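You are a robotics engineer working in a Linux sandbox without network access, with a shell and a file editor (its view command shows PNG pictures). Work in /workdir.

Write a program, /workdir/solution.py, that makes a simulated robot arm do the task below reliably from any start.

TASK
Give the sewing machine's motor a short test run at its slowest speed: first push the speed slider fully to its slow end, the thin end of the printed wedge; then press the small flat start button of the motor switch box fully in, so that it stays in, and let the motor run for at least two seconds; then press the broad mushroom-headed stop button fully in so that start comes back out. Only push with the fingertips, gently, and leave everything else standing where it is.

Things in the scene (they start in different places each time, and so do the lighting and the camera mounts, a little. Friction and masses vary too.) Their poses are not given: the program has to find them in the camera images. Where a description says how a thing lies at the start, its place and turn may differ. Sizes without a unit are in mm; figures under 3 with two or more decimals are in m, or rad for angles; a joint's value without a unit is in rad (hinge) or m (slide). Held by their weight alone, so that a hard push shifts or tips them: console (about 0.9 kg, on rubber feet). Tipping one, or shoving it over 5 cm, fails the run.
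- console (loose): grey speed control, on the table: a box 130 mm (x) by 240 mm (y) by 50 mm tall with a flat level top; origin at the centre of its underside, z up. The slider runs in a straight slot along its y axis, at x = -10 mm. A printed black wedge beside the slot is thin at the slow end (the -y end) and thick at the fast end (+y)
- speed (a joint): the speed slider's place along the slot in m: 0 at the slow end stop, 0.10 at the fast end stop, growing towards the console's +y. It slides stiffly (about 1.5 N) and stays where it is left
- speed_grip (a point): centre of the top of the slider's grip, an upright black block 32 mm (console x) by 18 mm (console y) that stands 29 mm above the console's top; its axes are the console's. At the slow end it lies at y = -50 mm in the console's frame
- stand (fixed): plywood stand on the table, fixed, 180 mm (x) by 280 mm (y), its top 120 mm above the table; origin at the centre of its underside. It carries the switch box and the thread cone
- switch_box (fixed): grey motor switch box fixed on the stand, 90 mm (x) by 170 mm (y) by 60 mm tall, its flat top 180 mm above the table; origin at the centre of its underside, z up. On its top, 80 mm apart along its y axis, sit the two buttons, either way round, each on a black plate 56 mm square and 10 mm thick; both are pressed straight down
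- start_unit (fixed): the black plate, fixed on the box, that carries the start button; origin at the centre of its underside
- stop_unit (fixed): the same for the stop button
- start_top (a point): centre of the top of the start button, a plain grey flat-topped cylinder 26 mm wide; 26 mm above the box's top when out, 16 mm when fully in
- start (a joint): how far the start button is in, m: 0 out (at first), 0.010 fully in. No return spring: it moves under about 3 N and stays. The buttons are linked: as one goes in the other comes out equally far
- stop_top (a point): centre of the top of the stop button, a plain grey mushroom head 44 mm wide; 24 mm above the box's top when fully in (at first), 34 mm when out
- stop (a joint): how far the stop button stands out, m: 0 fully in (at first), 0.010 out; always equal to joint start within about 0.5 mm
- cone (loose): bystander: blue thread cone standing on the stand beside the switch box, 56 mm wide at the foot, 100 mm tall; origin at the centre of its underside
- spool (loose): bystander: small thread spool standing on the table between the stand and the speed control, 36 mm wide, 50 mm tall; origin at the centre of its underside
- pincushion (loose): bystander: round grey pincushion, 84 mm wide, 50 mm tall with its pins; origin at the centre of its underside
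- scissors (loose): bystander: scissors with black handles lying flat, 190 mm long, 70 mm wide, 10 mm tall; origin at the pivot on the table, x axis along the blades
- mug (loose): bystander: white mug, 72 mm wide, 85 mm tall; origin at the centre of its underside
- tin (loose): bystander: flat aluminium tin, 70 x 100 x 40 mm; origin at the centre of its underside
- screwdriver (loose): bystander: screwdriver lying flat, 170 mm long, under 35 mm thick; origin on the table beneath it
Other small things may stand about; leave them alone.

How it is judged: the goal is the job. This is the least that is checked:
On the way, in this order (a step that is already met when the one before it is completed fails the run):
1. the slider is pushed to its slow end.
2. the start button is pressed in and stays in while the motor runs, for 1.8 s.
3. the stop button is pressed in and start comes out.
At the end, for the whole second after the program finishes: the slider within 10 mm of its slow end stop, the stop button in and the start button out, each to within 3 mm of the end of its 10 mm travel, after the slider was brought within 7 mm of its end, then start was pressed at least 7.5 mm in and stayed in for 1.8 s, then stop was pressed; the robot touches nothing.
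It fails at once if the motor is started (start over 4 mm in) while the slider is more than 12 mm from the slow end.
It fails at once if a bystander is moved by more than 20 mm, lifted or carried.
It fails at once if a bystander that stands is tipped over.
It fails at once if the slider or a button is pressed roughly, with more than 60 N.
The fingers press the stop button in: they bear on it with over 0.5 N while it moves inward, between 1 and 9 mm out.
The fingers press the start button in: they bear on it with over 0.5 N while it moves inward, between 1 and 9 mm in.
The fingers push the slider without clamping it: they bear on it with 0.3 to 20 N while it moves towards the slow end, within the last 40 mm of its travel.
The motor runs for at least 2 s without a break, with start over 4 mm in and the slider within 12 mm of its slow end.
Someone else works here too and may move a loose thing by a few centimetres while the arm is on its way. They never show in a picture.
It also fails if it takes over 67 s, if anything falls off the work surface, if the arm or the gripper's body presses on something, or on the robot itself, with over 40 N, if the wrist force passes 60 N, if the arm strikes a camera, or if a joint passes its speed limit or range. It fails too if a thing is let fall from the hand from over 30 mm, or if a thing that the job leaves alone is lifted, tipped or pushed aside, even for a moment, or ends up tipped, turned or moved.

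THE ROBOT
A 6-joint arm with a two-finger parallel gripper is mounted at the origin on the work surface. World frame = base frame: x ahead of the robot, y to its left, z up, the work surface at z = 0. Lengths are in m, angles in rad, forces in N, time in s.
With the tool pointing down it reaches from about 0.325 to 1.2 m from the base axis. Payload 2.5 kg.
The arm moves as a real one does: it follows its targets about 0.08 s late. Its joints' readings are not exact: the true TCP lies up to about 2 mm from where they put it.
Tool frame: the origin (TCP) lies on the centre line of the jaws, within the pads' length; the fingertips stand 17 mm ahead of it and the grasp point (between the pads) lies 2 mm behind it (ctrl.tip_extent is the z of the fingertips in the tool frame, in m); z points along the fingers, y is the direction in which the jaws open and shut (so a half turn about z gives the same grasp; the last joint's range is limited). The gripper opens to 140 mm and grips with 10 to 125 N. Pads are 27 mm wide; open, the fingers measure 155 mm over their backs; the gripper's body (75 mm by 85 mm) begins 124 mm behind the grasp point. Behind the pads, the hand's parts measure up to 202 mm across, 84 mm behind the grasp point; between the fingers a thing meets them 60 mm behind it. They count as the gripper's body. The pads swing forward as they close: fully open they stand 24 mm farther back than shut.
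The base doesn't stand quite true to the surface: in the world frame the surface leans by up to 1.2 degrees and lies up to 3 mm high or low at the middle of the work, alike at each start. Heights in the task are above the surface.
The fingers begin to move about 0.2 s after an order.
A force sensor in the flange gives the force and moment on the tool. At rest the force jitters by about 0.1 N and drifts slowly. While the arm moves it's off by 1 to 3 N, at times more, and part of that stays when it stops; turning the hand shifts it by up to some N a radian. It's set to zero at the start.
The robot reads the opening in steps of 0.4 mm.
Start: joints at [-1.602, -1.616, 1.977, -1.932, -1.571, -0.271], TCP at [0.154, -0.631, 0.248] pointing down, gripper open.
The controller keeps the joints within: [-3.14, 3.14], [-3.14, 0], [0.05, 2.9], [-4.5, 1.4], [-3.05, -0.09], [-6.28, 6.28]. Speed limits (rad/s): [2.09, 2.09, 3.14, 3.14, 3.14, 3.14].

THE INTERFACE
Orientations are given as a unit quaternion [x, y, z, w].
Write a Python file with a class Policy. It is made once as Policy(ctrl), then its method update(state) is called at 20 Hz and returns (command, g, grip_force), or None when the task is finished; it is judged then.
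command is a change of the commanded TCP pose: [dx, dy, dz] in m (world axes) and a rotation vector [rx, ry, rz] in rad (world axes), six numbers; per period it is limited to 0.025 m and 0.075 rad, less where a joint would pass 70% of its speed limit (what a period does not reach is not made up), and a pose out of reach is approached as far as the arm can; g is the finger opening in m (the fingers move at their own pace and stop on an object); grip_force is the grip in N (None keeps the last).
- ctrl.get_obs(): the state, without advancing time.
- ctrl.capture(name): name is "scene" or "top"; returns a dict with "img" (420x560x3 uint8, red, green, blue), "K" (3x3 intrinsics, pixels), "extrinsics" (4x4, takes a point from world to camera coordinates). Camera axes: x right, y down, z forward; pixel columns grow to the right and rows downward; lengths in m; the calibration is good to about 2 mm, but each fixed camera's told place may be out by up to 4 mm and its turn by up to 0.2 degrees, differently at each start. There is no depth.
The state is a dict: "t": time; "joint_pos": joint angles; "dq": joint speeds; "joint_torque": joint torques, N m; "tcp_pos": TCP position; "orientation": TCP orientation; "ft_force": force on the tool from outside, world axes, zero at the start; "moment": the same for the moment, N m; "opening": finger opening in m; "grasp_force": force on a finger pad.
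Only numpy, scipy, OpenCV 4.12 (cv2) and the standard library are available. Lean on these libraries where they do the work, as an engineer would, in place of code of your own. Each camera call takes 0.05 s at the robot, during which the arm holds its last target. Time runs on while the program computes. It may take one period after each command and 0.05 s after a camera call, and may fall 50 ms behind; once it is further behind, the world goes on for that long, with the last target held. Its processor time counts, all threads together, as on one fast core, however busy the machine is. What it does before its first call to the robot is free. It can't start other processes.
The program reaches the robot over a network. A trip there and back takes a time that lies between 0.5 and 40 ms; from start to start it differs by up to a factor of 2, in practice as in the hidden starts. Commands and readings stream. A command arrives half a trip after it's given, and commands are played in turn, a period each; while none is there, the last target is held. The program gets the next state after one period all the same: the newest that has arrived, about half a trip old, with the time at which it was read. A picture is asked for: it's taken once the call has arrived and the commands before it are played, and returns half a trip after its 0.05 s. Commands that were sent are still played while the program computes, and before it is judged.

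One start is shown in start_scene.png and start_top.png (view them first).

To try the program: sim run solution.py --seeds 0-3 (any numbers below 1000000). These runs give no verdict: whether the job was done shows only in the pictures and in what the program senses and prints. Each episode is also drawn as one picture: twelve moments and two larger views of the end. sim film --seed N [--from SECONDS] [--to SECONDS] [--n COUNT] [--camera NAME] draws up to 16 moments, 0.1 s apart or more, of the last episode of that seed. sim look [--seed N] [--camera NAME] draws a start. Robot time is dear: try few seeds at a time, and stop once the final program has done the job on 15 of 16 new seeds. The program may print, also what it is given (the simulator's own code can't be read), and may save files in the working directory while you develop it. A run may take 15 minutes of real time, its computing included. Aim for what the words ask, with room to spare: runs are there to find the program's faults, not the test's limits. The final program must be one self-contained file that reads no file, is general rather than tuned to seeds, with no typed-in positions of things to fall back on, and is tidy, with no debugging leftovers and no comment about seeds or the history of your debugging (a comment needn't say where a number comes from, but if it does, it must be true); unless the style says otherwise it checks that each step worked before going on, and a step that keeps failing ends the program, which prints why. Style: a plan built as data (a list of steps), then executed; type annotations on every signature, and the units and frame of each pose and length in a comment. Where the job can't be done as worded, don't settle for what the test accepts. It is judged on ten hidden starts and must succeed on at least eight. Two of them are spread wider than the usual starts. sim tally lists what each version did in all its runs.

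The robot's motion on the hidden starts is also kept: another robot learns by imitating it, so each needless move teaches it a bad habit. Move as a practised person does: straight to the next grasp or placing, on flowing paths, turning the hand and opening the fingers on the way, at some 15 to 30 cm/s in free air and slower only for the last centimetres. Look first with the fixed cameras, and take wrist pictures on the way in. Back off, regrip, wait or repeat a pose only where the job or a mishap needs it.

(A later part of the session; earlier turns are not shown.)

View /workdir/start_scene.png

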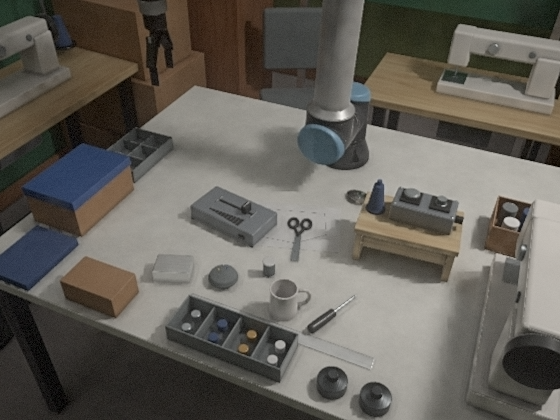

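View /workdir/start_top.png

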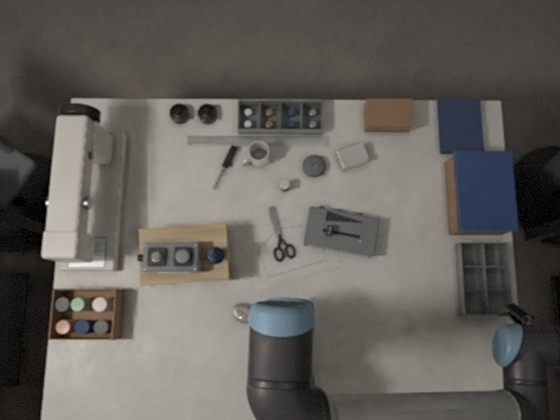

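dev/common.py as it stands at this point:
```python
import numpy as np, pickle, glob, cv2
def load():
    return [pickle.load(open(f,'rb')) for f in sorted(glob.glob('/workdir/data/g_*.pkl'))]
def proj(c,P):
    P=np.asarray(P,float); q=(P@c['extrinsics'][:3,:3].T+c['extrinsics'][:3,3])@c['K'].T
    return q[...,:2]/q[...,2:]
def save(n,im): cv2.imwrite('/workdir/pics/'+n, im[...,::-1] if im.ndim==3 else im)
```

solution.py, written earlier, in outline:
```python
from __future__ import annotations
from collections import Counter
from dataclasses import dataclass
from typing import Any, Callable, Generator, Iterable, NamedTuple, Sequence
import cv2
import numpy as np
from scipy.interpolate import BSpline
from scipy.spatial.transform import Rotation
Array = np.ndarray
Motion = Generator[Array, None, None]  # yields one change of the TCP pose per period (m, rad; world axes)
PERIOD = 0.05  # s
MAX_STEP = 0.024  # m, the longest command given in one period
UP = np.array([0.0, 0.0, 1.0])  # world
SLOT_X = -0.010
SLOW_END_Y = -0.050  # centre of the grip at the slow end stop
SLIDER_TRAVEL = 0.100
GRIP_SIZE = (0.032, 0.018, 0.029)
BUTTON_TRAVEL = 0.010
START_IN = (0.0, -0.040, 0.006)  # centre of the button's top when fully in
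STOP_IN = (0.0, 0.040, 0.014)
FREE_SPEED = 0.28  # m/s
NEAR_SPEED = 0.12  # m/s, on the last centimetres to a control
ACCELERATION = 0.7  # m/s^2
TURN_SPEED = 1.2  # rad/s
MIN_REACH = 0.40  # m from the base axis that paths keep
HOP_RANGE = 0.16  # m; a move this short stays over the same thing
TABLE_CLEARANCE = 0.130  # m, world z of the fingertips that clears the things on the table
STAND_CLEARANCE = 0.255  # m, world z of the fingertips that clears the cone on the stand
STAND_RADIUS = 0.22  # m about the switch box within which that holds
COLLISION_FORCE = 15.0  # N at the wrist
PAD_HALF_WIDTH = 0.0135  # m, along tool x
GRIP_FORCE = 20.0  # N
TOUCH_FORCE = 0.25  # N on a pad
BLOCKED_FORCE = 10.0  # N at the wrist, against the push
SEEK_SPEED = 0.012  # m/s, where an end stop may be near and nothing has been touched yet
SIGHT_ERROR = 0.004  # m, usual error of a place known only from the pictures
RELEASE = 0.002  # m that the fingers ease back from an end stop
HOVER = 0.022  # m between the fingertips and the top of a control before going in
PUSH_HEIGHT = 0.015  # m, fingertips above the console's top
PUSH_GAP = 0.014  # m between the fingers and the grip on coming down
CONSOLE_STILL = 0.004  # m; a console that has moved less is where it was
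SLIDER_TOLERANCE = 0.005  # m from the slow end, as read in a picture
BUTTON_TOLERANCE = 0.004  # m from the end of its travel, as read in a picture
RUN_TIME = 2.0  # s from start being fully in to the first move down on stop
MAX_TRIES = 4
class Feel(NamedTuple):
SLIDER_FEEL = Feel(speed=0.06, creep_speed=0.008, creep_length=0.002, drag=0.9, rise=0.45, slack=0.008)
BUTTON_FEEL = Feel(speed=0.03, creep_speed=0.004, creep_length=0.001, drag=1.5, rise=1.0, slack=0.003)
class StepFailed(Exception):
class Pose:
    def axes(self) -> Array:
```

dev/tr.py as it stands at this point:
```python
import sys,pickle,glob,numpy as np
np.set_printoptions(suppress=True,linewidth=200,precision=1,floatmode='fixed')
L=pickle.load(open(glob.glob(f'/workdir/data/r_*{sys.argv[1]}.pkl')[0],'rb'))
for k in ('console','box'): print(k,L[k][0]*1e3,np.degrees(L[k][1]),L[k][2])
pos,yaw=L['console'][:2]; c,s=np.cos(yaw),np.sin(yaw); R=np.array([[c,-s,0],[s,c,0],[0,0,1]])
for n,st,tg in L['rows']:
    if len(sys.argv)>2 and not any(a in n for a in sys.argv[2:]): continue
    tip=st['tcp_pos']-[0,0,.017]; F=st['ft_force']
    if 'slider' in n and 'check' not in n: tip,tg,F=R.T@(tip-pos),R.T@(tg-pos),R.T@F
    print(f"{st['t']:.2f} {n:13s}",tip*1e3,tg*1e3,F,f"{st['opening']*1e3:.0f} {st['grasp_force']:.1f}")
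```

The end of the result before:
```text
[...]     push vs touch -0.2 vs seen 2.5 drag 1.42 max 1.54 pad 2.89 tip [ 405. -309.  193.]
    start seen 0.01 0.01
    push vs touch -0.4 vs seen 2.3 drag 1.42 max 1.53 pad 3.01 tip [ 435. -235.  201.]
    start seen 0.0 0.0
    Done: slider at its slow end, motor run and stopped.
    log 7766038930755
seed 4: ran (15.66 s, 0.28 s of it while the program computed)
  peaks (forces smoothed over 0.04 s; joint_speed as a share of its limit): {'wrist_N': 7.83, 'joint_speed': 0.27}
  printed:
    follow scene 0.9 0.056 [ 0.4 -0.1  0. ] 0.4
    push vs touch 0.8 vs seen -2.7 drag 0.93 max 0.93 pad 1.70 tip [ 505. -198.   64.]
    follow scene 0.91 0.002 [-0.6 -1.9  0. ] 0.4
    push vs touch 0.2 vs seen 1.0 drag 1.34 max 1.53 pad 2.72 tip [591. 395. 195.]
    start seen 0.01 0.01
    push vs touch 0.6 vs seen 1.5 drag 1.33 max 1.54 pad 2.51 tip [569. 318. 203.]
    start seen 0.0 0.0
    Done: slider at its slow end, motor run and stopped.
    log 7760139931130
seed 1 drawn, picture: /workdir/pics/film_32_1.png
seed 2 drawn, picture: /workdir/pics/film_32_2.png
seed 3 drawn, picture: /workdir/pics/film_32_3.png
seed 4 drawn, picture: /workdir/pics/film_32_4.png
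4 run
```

```bash
cd /workdir/dev; sed -i "s/{st\['grasp_force'\]:.1f}/{st['grasp_force']:.2f}/" tr.py; python3 tr.py 7766452579048 push | head -95;  python3 tr.py 7766038930755 push | head -80 | tail -62
cat > caps.py <<'E'
import sys; from common import *
rows=[]
for a in sys.argv[1:]:
    L=pickle.load(open(glob.glob(f'/workdir/data/r_*{a}.pkl')[0],'rb')); r=[]
    cs=[c for c in L['caps'] if c[0]=='scene']
    for c,k in ((cs[1],'console'),(cs[2],'console'),(cs[0],'box'),(cs[-2],'box'),(cs[-1],'box')):
        x,y=proj(c[2],L[k][0]).astype(int)
        im=cv2.getRectSubPix(c[2]['img'],(80,80),(int(x),int(y)-10))
        r.append(cv2.resize(np.clip(im*1.5,0,255).astype(np.uint8),None,fx=4,fy=4,interpolation=cv2.INTER_CUBIC))
    rows.append(np.hstack(r))
save('z.png',np.vstack(rows))
E
python3 caps.py 7767554120474 7766452579048 7766038930755 7760139931130
```

View /workdir/pics/z.png

```text
console [ 406.2 -293.1   49.5] -43.0024978704577 0.004
box [594.2 168.7 190.0] 143.61363426539367 0.0
2.77 push slider   [-9.1 69.9 55.4] [-8.9 70.1 50.3] [-0.6 -0.4 -1.4] 0 0.00
2.90 push slider   [-9.1 70.2 51.0] [-9.1 70.0 48.0] [-0.5 -1.6 -0.8] 0 0.00
2.95 push slider   [-9.0 70.2 50.7] [-9.3 69.7 44.3] [-0.0 -1.8  0.3] 0 0.00
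3.00 push slider   [-8.8 70.1 50.0] [-9.6 69.4 39.1] [ 0.2 -1.3  1.0] 0 0.00
3.05 push slider   [-8.8 69.9 48.1] [-9.8 68.9 33.6] [ 0.3 -1.7  1.3] 0 0.00
3.10 push slider   [-9.0 69.7 44.6] [-9.9 68.3 28.1] [-0.1 -1.0  0.6] 0 0.00
3.15 push slider   [-9.2 69.4 39.9] [-10.0  67.4  22.6] [ 0.7 -0.7  1.1] 0 0.00
3.20 push slider   [-9.6 69.0 34.5] [-10.1  65.9  18.2] [-0.2 -1.6  0.5] 0 0.00
3.25 push slider   [-9.8 68.3 29.0] [-10.1  64.0  15.7] [ 0.1 -1.5  0.3] 0 0.00
3.30 push slider   [-10.0  67.4  23.7] [-10.1  61.9  15.0] [ 0.4 -1.2 -0.0] 0 0.00
3.35 push slider   [-10.2  66.0  19.3] [-10.1  58.9  15.0] [ 0.7 -0.9 -0.3] 0 0.00
3.40 push slider   [-10.4  64.2  16.5] [-10.1  55.9  15.0] [-0.0 -0.9 -1.0] 0 0.00
3.45 push slider   [-10.4  62.0  15.2] [-10.1  52.9  15.0] [-0.6 -1.0 -0.7] 0 0.00
3.50 push slider   [-10.3  59.3  14.9] [-10.1  49.9  15.0] [ 0.1 -1.2  0.2] 0 0.00
3.55 push slider   [-10.2  56.4  14.9] [-10.1  46.9  15.0] [ 0.2 -0.9  0.3] 0 0.00
3.60 push slider   [-10.1  53.4  14.9] [-10.1  43.9  15.0] [ 0.0 -1.1  0.6] 0 0.00
3.65 push slider   [-10.1  50.4  15.0] [-10.1  40.9  15.0] [ 0.1 -1.5 -0.2] 0 0.00
3.70 push slider   [-10.1  47.4  15.0] [-10.1  37.9  15.0] [-0.3  0.5  0.2] 0 0.93
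3.75 push slider   [-10.1  44.5  14.9] [-10.0  34.9  15.0] [-1.2  0.5  0.4] 0 0.93
3.80 push slider   [-10.2  41.5  14.9] [-10.0  31.9  15.0] [-0.9  1.1  0.5] 0 0.93
3.85 push slider   [-10.2  38.5  14.9] [-10.0  28.9  15.0] [-1.2  0.9  0.5] 0 0.93
3.90 push slider   [-10.2  35.5  14.9] [-10.0  25.9  15.0] [-1.2  0.8 -0.2] 0 0.93
3.95 push slider   [-10.2  32.5  14.9] [-10.0  22.9  15.0] [-1.3  1.1 -0.2] 0 0.93
4.00 push slider   [-10.3  29.5  14.8] [-10.0  19.9  15.0] [-1.5  1.5 -0.5] 0 0.93
4.05 push slider   [-10.3  26.5  14.8] [-10.0  16.9  15.0] [-0.4  1.0 -0.8] 0 0.93
4.10 push slider   [-10.3  23.5  14.8] [-10.0  13.9  15.0] [-0.9  0.7 -0.8] 0 0.93
4.15 push slider   [-10.3  20.5  14.8] [-10.0  10.9  15.0] [-1.8  0.4 -0.7] 0 0.93
4.20 push slider   [-10.3  17.5  14.8] [-10.0   7.9  15.0] [-2.0  0.6 -0.4] 0 0.93
4.25 push slider   [-10.3  14.5  14.8] [-10.0   4.9  15.0] [-1.4  1.1 -1.0] 0 0.93
4.30 push slider   [-10.3  11.5  14.8] [-10.0   1.9  15.0] [-0.8  1.1 -0.9] 0 0.93
4.35 push slider   [-10.3   8.5  14.8] [-10.0  -1.1  15.0] [-1.4  1.0 -1.1] 0 0.93
4.40 push slider   [-10.3   5.5  14.8] [-10.0  -4.1  15.0] [-1.4  1.2 -1.0] 0 0.93
4.45 push slider   [-10.3   2.5  14.8] [-10.0  -7.1  15.0] [-1.7  1.5 -0.6] 0 0.93
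4.50 push slider   [-10.3  -0.5  14.8] [-10.0 -10.1  15.0] [-2.5  1.3 -0.3] 0 0.93
4.55 push slider   [-10.2  -3.5  14.8] [-10.0 -13.1  15.0] [-1.4  1.0 -0.7] 0 0.93
4.60 push slider   [-10.2  -6.5  14.8] [-10.0 -16.1  15.0] [-1.2  0.9 -0.7] 0 0.93
4.65 push slider   [-10.2  -9.5  14.8] [ -9.9 -18.6  15.0] [-0.7  0.6 -0.7] 0 0.93
4.70 push slider   [-10.2 -12.5  14.8] [ -9.9 -19.8  15.0] [-1.0  0.4 -0.4] 0 0.93
4.75 push slider   [-10.2 -15.4  14.8] [ -9.9 -20.5  15.0] [-1.4  0.8 -1.0] 0 0.91
4.80 push slider   [-10.2 -17.7  14.8] [ -9.9 -20.9  15.0] [-1.2  0.5 -0.9] 0 0.86
4.85 push slider   [-10.2 -19.3  14.8] [ -9.9 -21.3  15.0] [-1.0  0.6 -1.1] 0 0.81
4.90 push slider   [-10.2 -20.1  14.8] [ -9.9 -21.7  15.0] [-1.2  0.3 -1.0] 0 0.79
4.95 push slider   [-10.2 -20.7  14.8] [ -9.9 -22.1  15.0] [-1.4  0.5 -1.0] 0 0.78
5.00 push slider   [-10.2 -21.1  14.8] [ -9.9 -22.5  15.0] [-1.3  0.7 -1.3] 0 0.77
5.05 push slider   [-10.2 -21.5  14.8] [ -9.9 -22.9  15.0] [-1.5  0.4 -0.8] 0 0.77
5.10 push slider   [-10.2 -21.9  14.8] [ -9.9 -23.3  15.0] [-0.8  0.7 -1.3] 0 0.77
5.15 push slider   [-10.2 -22.3  14.8] [ -9.9 -23.7  15.0] [-1.1  0.3 -0.9] 0 0.77
5.20 push slider   [-10.2 -22.6  14.8] [ -9.9 -24.1  15.0] [-1.4  0.9 -1.2] 0 0.77
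5.25 push slider   [-10.2 -23.0  14.8] [ -9.9 -24.5  15.0] [-1.3  0.6 -0.8] 0 0.77
5.30 push slider   [-10.2 -23.4  14.8] [ -9.9 -24.9  15.0] [-1.5  0.6 -1.1] 0 0.77
5.35 push slider   [-10.2 -23.8  14.8] [ -9.9 -25.3  15.0] [-1.5  0.4 -0.5] 0 0.77
5.40 push slider   [-10.2 -24.2  14.8] [ -9.9 -25.7  15.0] [-0.9  1.2 -0.7] 0 1.21
5.45 push slider   [-10.1 -24.6  14.8] [ -9.9 -26.1  15.0] [-0.0  1.3 -1.4] 0 1.18
5.50 push slider   [-10.1 -25.0  14.8] [ -9.9 -26.5  15.0] [-0.4  0.8 -1.7] -0 1.15
5.55 push slider   [-10.1 -25.4  14.8] [ -9.9 -26.9  15.0] [-0.1  0.9 -1.7] -0 1.14
5.60 push slider   [-10.1 -25.8  14.8] [ -9.9 -27.3  15.0] [-0.4  1.3 -1.7] -0 1.14
5.65 push slider   [-10.1 -26.2  14.8] [ -9.9 -27.7  15.0] [-0.4  1.3 -2.0] -0 1.14
5.70 push slider   [-10.1 -26.6  14.8] [ -9.9 -28.1  15.0] [ 0.1  1.2 -1.3] -0 1.13
5.75 push slider   [-10.1 -27.0  14.8] [ -9.9 -28.5  15.0] [ 0.3  0.7 -1.6] -0 1.13
5.80 push slider   [-10.1 -27.4  14.8] [ -9.9 -28.9  15.0] [ 0.1  1.0 -1.5] -0 1.12
5.85 push slider   [-10.1 -27.8  14.8] [ -9.9 -29.3  15.0] [ 0.1  0.6 -1.6] -0 1.12
5.90 push slider   [-10.1 -28.2  14.8] [ -9.9 -29.7  15.0] [-0.4  1.1 -1.6] -0 1.12
5.95 push slider   [-10.1 -28.6  14.8] [ -9.9 -30.1  15.0] [-0.5  1.0 -1.8] -0 1.11
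6.00 push slider   [-10.1 -29.0  14.8] [ -9.9 -30.5  15.0] [-0.1  1.2 -1.9] -0 1.11
6.05 push slider   [-10.1 -29.4  14.8] [ -9.9 -30.9  15.0] [-0.7  0.9 -1.6] -0 1.10
6.10 push slider   [-10.1 -29.8  14.8] [ -9.9 -31.3  15.0] [-0.3  1.4 -2.0] -0 1.10
6.15 push slider   [-10.1 -30.2  14.8] [ -9.9 -31.7  15.0] [-0.4  1.5 -1.9] -0 1.10
6.20 push slider   [-10.1 -30.6  14.8] [ -9.9 -32.1  15.0] [ 0.2  1.7 -2.1] -0 1.09
6.25 push slider   [-10.1 -31.0  14.8] [ -9.9 -32.5  15.0] [ 0.4  1.1 -2.2] -0 1.09
7.94 push slider   [-10.0  -3.8  51.0] [-10.1  -8.0  50.3] [ 0.1 -2.3 -0.0] 0 0.00
8.07 push slider   [-10.0  -7.9  51.0] [-10.1  -8.3  48.0] [-0.3 -1.2  0.6] 0 0.00
8.12 push slider   [-10.0  -8.0  50.9] [-10.2  -8.6  44.3] [-0.0 -0.5  0.8] 0 0.00
8.18 push slider   [-9.9 -8.1 50.1] [-10.4  -9.0  39.1] [ 0.1 -1.3  0.8] 0 0.00
8.22 push slider   [-9.9 -8.3 48.0] [-10.4  -9.5  33.6] [ 0.0 -1.7  0.8] 0 0.00
8.28 push slider   [-9.9 -8.7 44.6] [-10.5 -10.2  28.1] [ 0.0 -1.6  1.1] 0 0.00
8.32 push slider   [-10.0  -9.1  39.9] [-10.6 -11.2  22.7] [-0.0 -1.0  0.4] 0 0.00
8.38 push slider   [-10.3  -9.5  34.5] [-10.6 -12.7  18.2] [-0.5 -1.4 -0.0] 0 0.00
8.43 push slider   [-10.4 -10.2  29.0] [-10.7 -14.6  15.7] [ 1.0 -0.9  0.3] 0 0.00
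8.47 push slider   [-10.6 -11.2  23.7] [-10.7 -16.7  15.0] [ 0.9 -0.9  0.2] 0 0.00
8.53 push slider   [-10.7 -12.6  19.3] [-10.8 -19.2  15.0] [ 0.3 -0.9 -1.1] 0 0.00
8.57 push slider   [-11.0 -14.3  16.5] [-10.8 -20.5  15.0] [ 0.1 -1.1 -1.9] 0 0.00
8.62 push slider   [-11.0 -16.4  15.2] [-10.8 -21.1  15.0] [ 0.2 -1.3 -0.6] 0 0.00
8.68 push slider   [-11.0 -18.5  14.9] [-10.8 -21.7  15.0] [-0.2 -1.0  0.0] 0 0.00
8.72 push slider   [-10.9 -20.0  14.9] [-10.8 -22.3  15.0] [ 0.4 -1.2 -0.7] 0 0.00
8.78 push slider   [-10.8 -20.9  14.9] [-10.9 -22.9  15.0] [ 0.3 -1.4 -0.1] 0 0.00
8.82 push slider   [-10.8 -21.6  15.0] [-10.9 -23.5  15.0] [ 0.6 -1.1 -0.2] 0 0.00
8.88 push slider   [-10.8 -22.2  15.0] [-10.9 -24.1  15.0] [ 0.5 -0.9 -0.3] 0 0.00
8.93 push slider   [-10.9 -22.8  15.0] [-10.9 -24.7  15.0] [ 0.2 -1.0 -0.4] 0 0.00
8.97 push slider   [-10.9 -23.4  15.0] [-10.9 -25.3  15.0] [ 0.5 -0.9 -0.1] 0 0.00
9.03 push slider   [-10.9 -24.0  15.0] [-10.9 -25.9  15.0] [-0.0 -1.4 -0.3] 0 0.00
9.07 push slider   [-10.9 -24.6  15.0] [-10.9 -26.5  15.0] [-0.4 -1.2  0.1] 0 0.00
9.12 push slider   [-10.9 -25.2  15.0] [-10.9 -27.1  15.0] [ 0.5 -1.1 -0.2] 0 0.00
9.18 push slider   [-10.9 -25.8  15.0] [-11.0 -27.7  15.0] [ 0.1 -1.1 -0.3] 0 0.00
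5.37 push slider   [-8.5 75.0 14.9] [-8.5 66.0 15.0] [ 0.9  1.7 -1.9] -0 0.93
5.42 push slider   [-8.5 72.0 14.9] [-8.6 63.0 15.0] [ 0.7  1.3 -2.2] -0 0.93
5.47 push slider   [-8.6 69.0 14.9] [-8.7 60.0 15.0] [ 0.4  1.6 -2.4] -0 0.93
5.52 push slider   [-8.7 66.0 14.9] [-8.7 57.0 15.0] [ 0.2  1.9 -2.6] -0 0.93
5.57 push slider   [-8.7 63.0 14.9] [-8.8 54.0 15.0] [ 0.7  1.8 -2.1] -0 0.93
5.62 push slider   [-8.8 60.0 14.9] [-8.9 51.0 15.0] [ 0.8  1.6 -2.6] -0 0.93
5.67 push slider   [-8.8 57.0 14.9] [-8.9 48.0 15.0] [ 0.3  1.3 -1.7] -0 0.93
5.72 push slider   [-8.9 54.0 14.9] [-9.0 45.0 15.0] [ 0.2  1.9 -1.5] -0 0.93
5.77 push slider   [-9.0 51.0 14.9] [-9.0 42.0 15.0] [ 0.2  1.5 -1.8] -0 0.93
5.82 push slider   [-9.0 48.0 14.9] [-9.1 39.0 15.0] [ 1.0  1.7 -2.2] -0 0.93
5.87 push slider   [-9.1 45.0 14.9] [-9.2 36.0 15.0] [ 0.2  1.8 -2.5] -0 0.93
5.92 push slider   [-9.2 42.0 14.9] [-9.2 33.0 15.0] [-0.4  1.1 -2.8] -0 0.93
5.97 push slider   [-9.2 39.0 14.9] [-9.3 30.0 15.0] [ 0.2  2.0 -2.0] -0 0.93
6.02 push slider   [-9.3 36.0 14.9] [-9.3 27.0 15.0] [-0.0  1.7 -2.7] -0 0.93
6.07 push slider   [-9.4 33.0 14.9] [-9.4 24.0 15.0] [ 0.1  1.2 -2.1] -0 0.93
6.12 push slider   [-9.4 30.0 14.9] [-9.5 21.0 15.0] [ 0.4  1.3 -2.1] -0 0.93
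6.17 push slider   [-9.5 27.1 14.9] [-9.5 18.0 15.0] [ 0.3  1.4 -1.7] -0 0.93
6.22 push slider   [-9.5 24.1 14.9] [-9.6 15.0 15.0] [-0.3  0.7 -2.0] -0 0.93
6.27 push slider   [-9.6 21.1 14.9] [-9.6 12.0 15.0] [-0.1  1.8 -2.3] -0 0.93
6.32 push slider   [-9.7 18.1 14.9] [-9.7  9.0 15.0] [-0.0  1.6 -2.3] -0 0.93
6.37 push slider   [-9.7 15.1 14.9] [-9.8  6.0 15.0] [-0.1  1.6 -2.6] -0 0.93
6.42 push slider   [-9.8 12.1 14.9] [-9.8  3.0 15.0] [ 0.3  1.7 -2.5] -0 0.93
6.47 push slider   [-9.9  9.1 14.9] [-9.9  0.0 15.0] [ 0.4  1.6 -2.2] -0 0.93
6.52 push slider   [-9.9  6.1 14.9] [-10.0  -3.0  15.0] [-0.2  0.9 -2.1] -0 0.93
6.57 push slider   [-10.0   3.1  14.9] [-10.0  -6.0  15.0] [-0.2  1.8 -1.7] -0 0.93
6.62 push slider   [-10.0   0.1  14.9] [-10.1  -7.8  15.0] [ 0.3  2.0 -1.5] -0 0.93
6.67 push slider   [-10.1  -2.9  14.9] [-10.1  -8.7  15.0] [ 0.4  1.7 -1.7] -0 0.93
6.72 push slider   [-10.2  -5.6  14.9] [-10.1  -9.1  15.0] [ 0.0  0.9 -2.4] -0 0.88
6.77 push slider   [-10.2  -7.4  14.9] [-10.1  -9.5  15.0] [ 0.5  1.2 -2.0] -0 0.83
6.82 push slider   [-10.2  -8.5  14.9] [-10.1  -9.9  15.0] [ 0.3  0.5 -1.7] -0 0.79
6.87 push slider   [-10.2  -9.1  14.9] [-10.1 -10.3  15.0] [-0.0  0.9 -2.1] -0 0.78
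6.92 push slider   [-10.2  -9.5  14.9] [-10.1 -10.7  15.0] [ 0.3  1.1 -2.2] -0 0.77
6.97 push slider   [-10.2  -9.9  14.9] [-10.1 -11.1  15.0] [-0.0  1.1 -1.9] -0 0.77
7.02 push slider   [-10.2 -10.3  14.9] [-10.1 -11.5  15.0] [-0.0  0.8 -1.8] -0 0.77
7.07 push slider   [-10.3 -10.7  14.9] [-10.1 -11.9  15.0] [ 0.1  0.5 -1.6] -0 0.77
7.12 push slider   [-10.3 -11.1  14.9] [-10.1 -12.3  15.0] [ 0.2  1.7 -2.2] -0 1.25
7.17 push slider   [-10.3 -11.4  14.9] [-10.2 -12.7  15.0] [ 0.9  1.7 -2.8] -0 1.26
7.22 push slider   [-10.2 -11.8  14.9] [-10.2 -13.1  15.0] [ 1.2  1.7 -3.3] -0 1.23
7.27 push slider   [-10.3 -12.2  14.9] [-10.2 -13.5  15.0] [ 1.1  2.0 -2.8] -0 1.23
7.32 push slider   [-10.3 -12.6  14.9] [-10.2 -13.9  15.0] [ 0.7  1.8 -3.2] -0 1.22
7.37 push slider   [-10.3 -13.0  14.9] [-10.2 -14.3  15.0] [ 0.9  1.9 -2.9] -0 1.21
7.42 push slider   [-10.3 -13.4  14.9] [-10.2 -14.7  15.0] [ 0.6  1.9 -3.2] -0 1.21
7.47 push slider   [-10.3 -13.8  14.9] [-10.2 -15.1  15.0] [ 0.7  1.9 -3.3] -0 1.20
7.52 push slider   [-10.3 -14.2  14.9] [-10.2 -15.5  15.0] [ 1.0  1.9 -3.5] -0 1.20
7.57 push slider   [-10.3 -14.6  14.9] [-10.2 -15.9  15.0] [ 1.1  1.8 -3.6] -0 1.20
7.62 push slider   [-10.3 -15.0  14.9] [-10.2 -16.3  15.0] [ 1.0  1.7 -3.0] -0 1.20
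7.67 push slider   [-10.3 -15.4  14.9] [-10.2 -16.7  15.0] [ 0.9  1.9 -2.9] -0 1.20
7.72 push slider   [-10.3 -15.8  14.9] [-10.2 -17.1  15.0] [ 0.9  1.5 -3.1] -0 1.19
7.77 push slider   [-10.3 -16.2  14.9] [-10.3 -17.5  15.0] [ 1.1  2.0 -3.1] -0 1.21
7.82 push slider   [-10.3 -16.6  14.9] [-10.3 -17.9  15.0] [ 1.1  2.0 -2.8] -0 1.20
7.87 push slider   [-10.4 -17.0  14.9] [-10.3 -18.3  15.0] [ 1.3  1.8 -3.0] -0 1.19
7.92 push slider   [-10.4 -17.4  14.9] [-10.3 -18.7  15.0] [ 0.9  1.7 -3.0] -0 1.20
7.97 push slider   [-10.4 -17.8  14.9] [-10.3 -19.1  15.0] [ 1.2  2.2 -3.0] -0 1.20
8.02 push slider   [-10.4 -18.2  14.9] [-10.3 -19.5  15.0] [ 0.9  1.9 -2.6] -0 1.20
8.07 push slider   [-10.4 -18.6  14.9] [-10.3 -19.9  15.0] [ 1.1  2.1 -2.9] -0 1.21
8.12 push slider   [-10.4 -19.0  14.9] [-10.3 -20.3  15.0] [ 1.3  1.5 -3.0] -0 1.19
8.17 push slider   [-10.4 -19.4  14.9] [-10.3 -20.7  15.0] [ 1.0  1.9 -3.5] -0 1.19
10.00 push slider   [-9.2 -3.1 51.1] [-9.3 -6.7 50.3] [ 0.8 -1.4 -1.0] 0 0.00
10.13 push slider   [-9.3 -6.7 51.0] [-9.4 -6.6 48.0] [ 0.5 -1.0 -0.2] 0 0.00
10.18 push slider   [-9.2 -6.7 50.8] [-9.6 -6.4 44.3] [ 0.7 -0.4 -0.1] 0 0.00
10.23 push slider   [-9.2 -6.6 49.9] [-9.8 -6.4 39.1] [ 1.2 -1.1  0.1] 0 0.00
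10.28 push slider   [-9.3 -6.4 47.7] [-9.9 -6.4 33.6] [ 1.1 -1.3  0.9] 0 0.00
```

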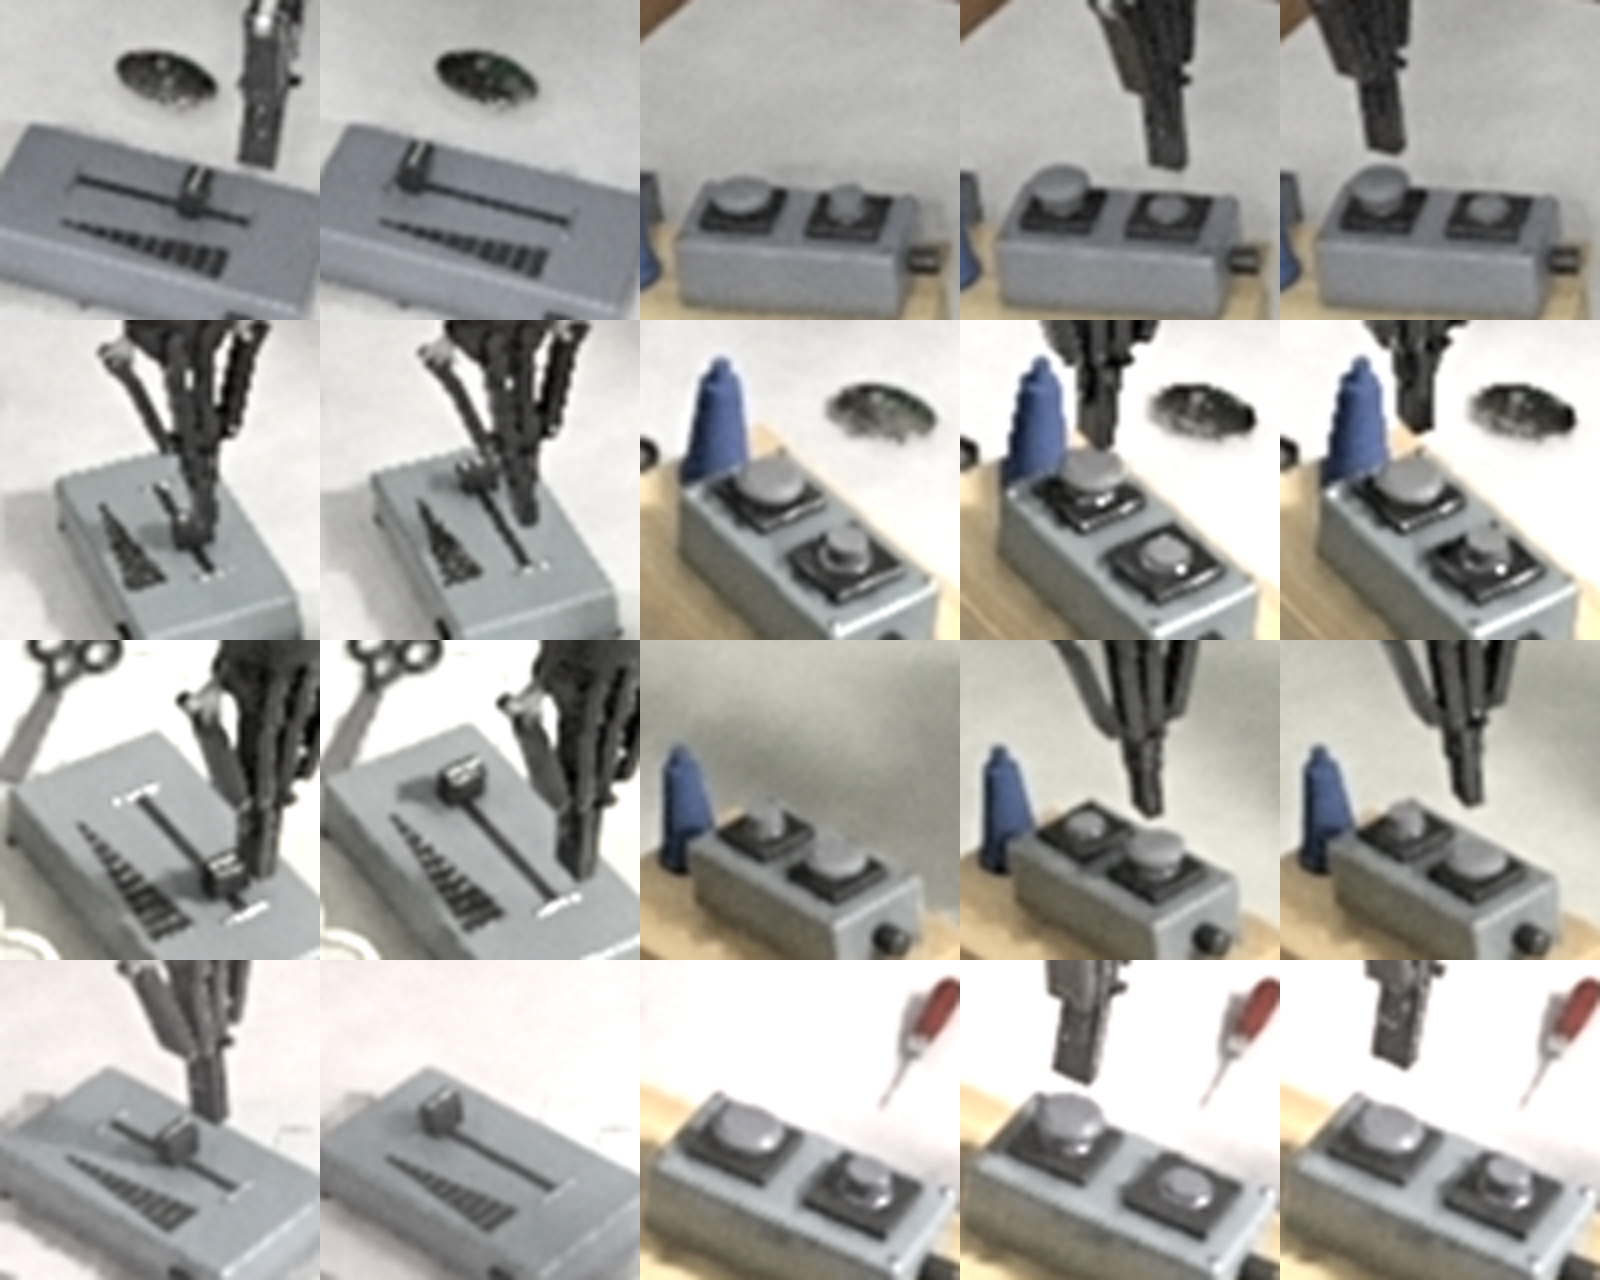

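```bash
cd /workdir/dev; cat > t5.py <<'E'
import sys; sys.path.insert(0,'/workdir')
from common import *; from solution import *
def n8(f): return cv2.resize(np.clip((np.exp(f)-10)*1.7,0,255).astype(np.uint8),None,fx=2,fy=2,interpolation=cv2.INTER_CUBIC)
import dataclasses
B=dataclasses.replace(SWITCH_BOX,half_size=(.06,.1)); rows=[]
for a in "7767554120474 7766452579048 7766038930755 7760139931130".split():
    L=pickle.load(open(glob.glob(f'/workdir/data/r_*{a}.pkl')[0],'rb')); r=[]
    cs=[c for c in L['caps'] if c[0]=='scene']; p=Pose(*L['box'][3]['scene'])
    for c,j in((cs[0],0),(cs[-2],.01)):
        v=View(c[2]); r+=[n8(v.flatten(p,B.half_size,FINE)),n8(draw(B,j,p.to_local(v.eye),FINE))]
    p=Pose(*L['console'][3]['scene']); v=View(cs[-1][2])
    r+=[n8(v.flatten(p,B.half_size,FINE)),n8(draw(CONSOLE,0,p.to_local(v.eye),FINE))]
    rows.append(np.hstack(r))
save('z.png',cv2.resize(np.vstack(rows),None,fx=1.7,fy=1.7,interpolation=cv2.INTER_CUBIC))
E
python3 t5.py
```

View /workdir/pics/z.png

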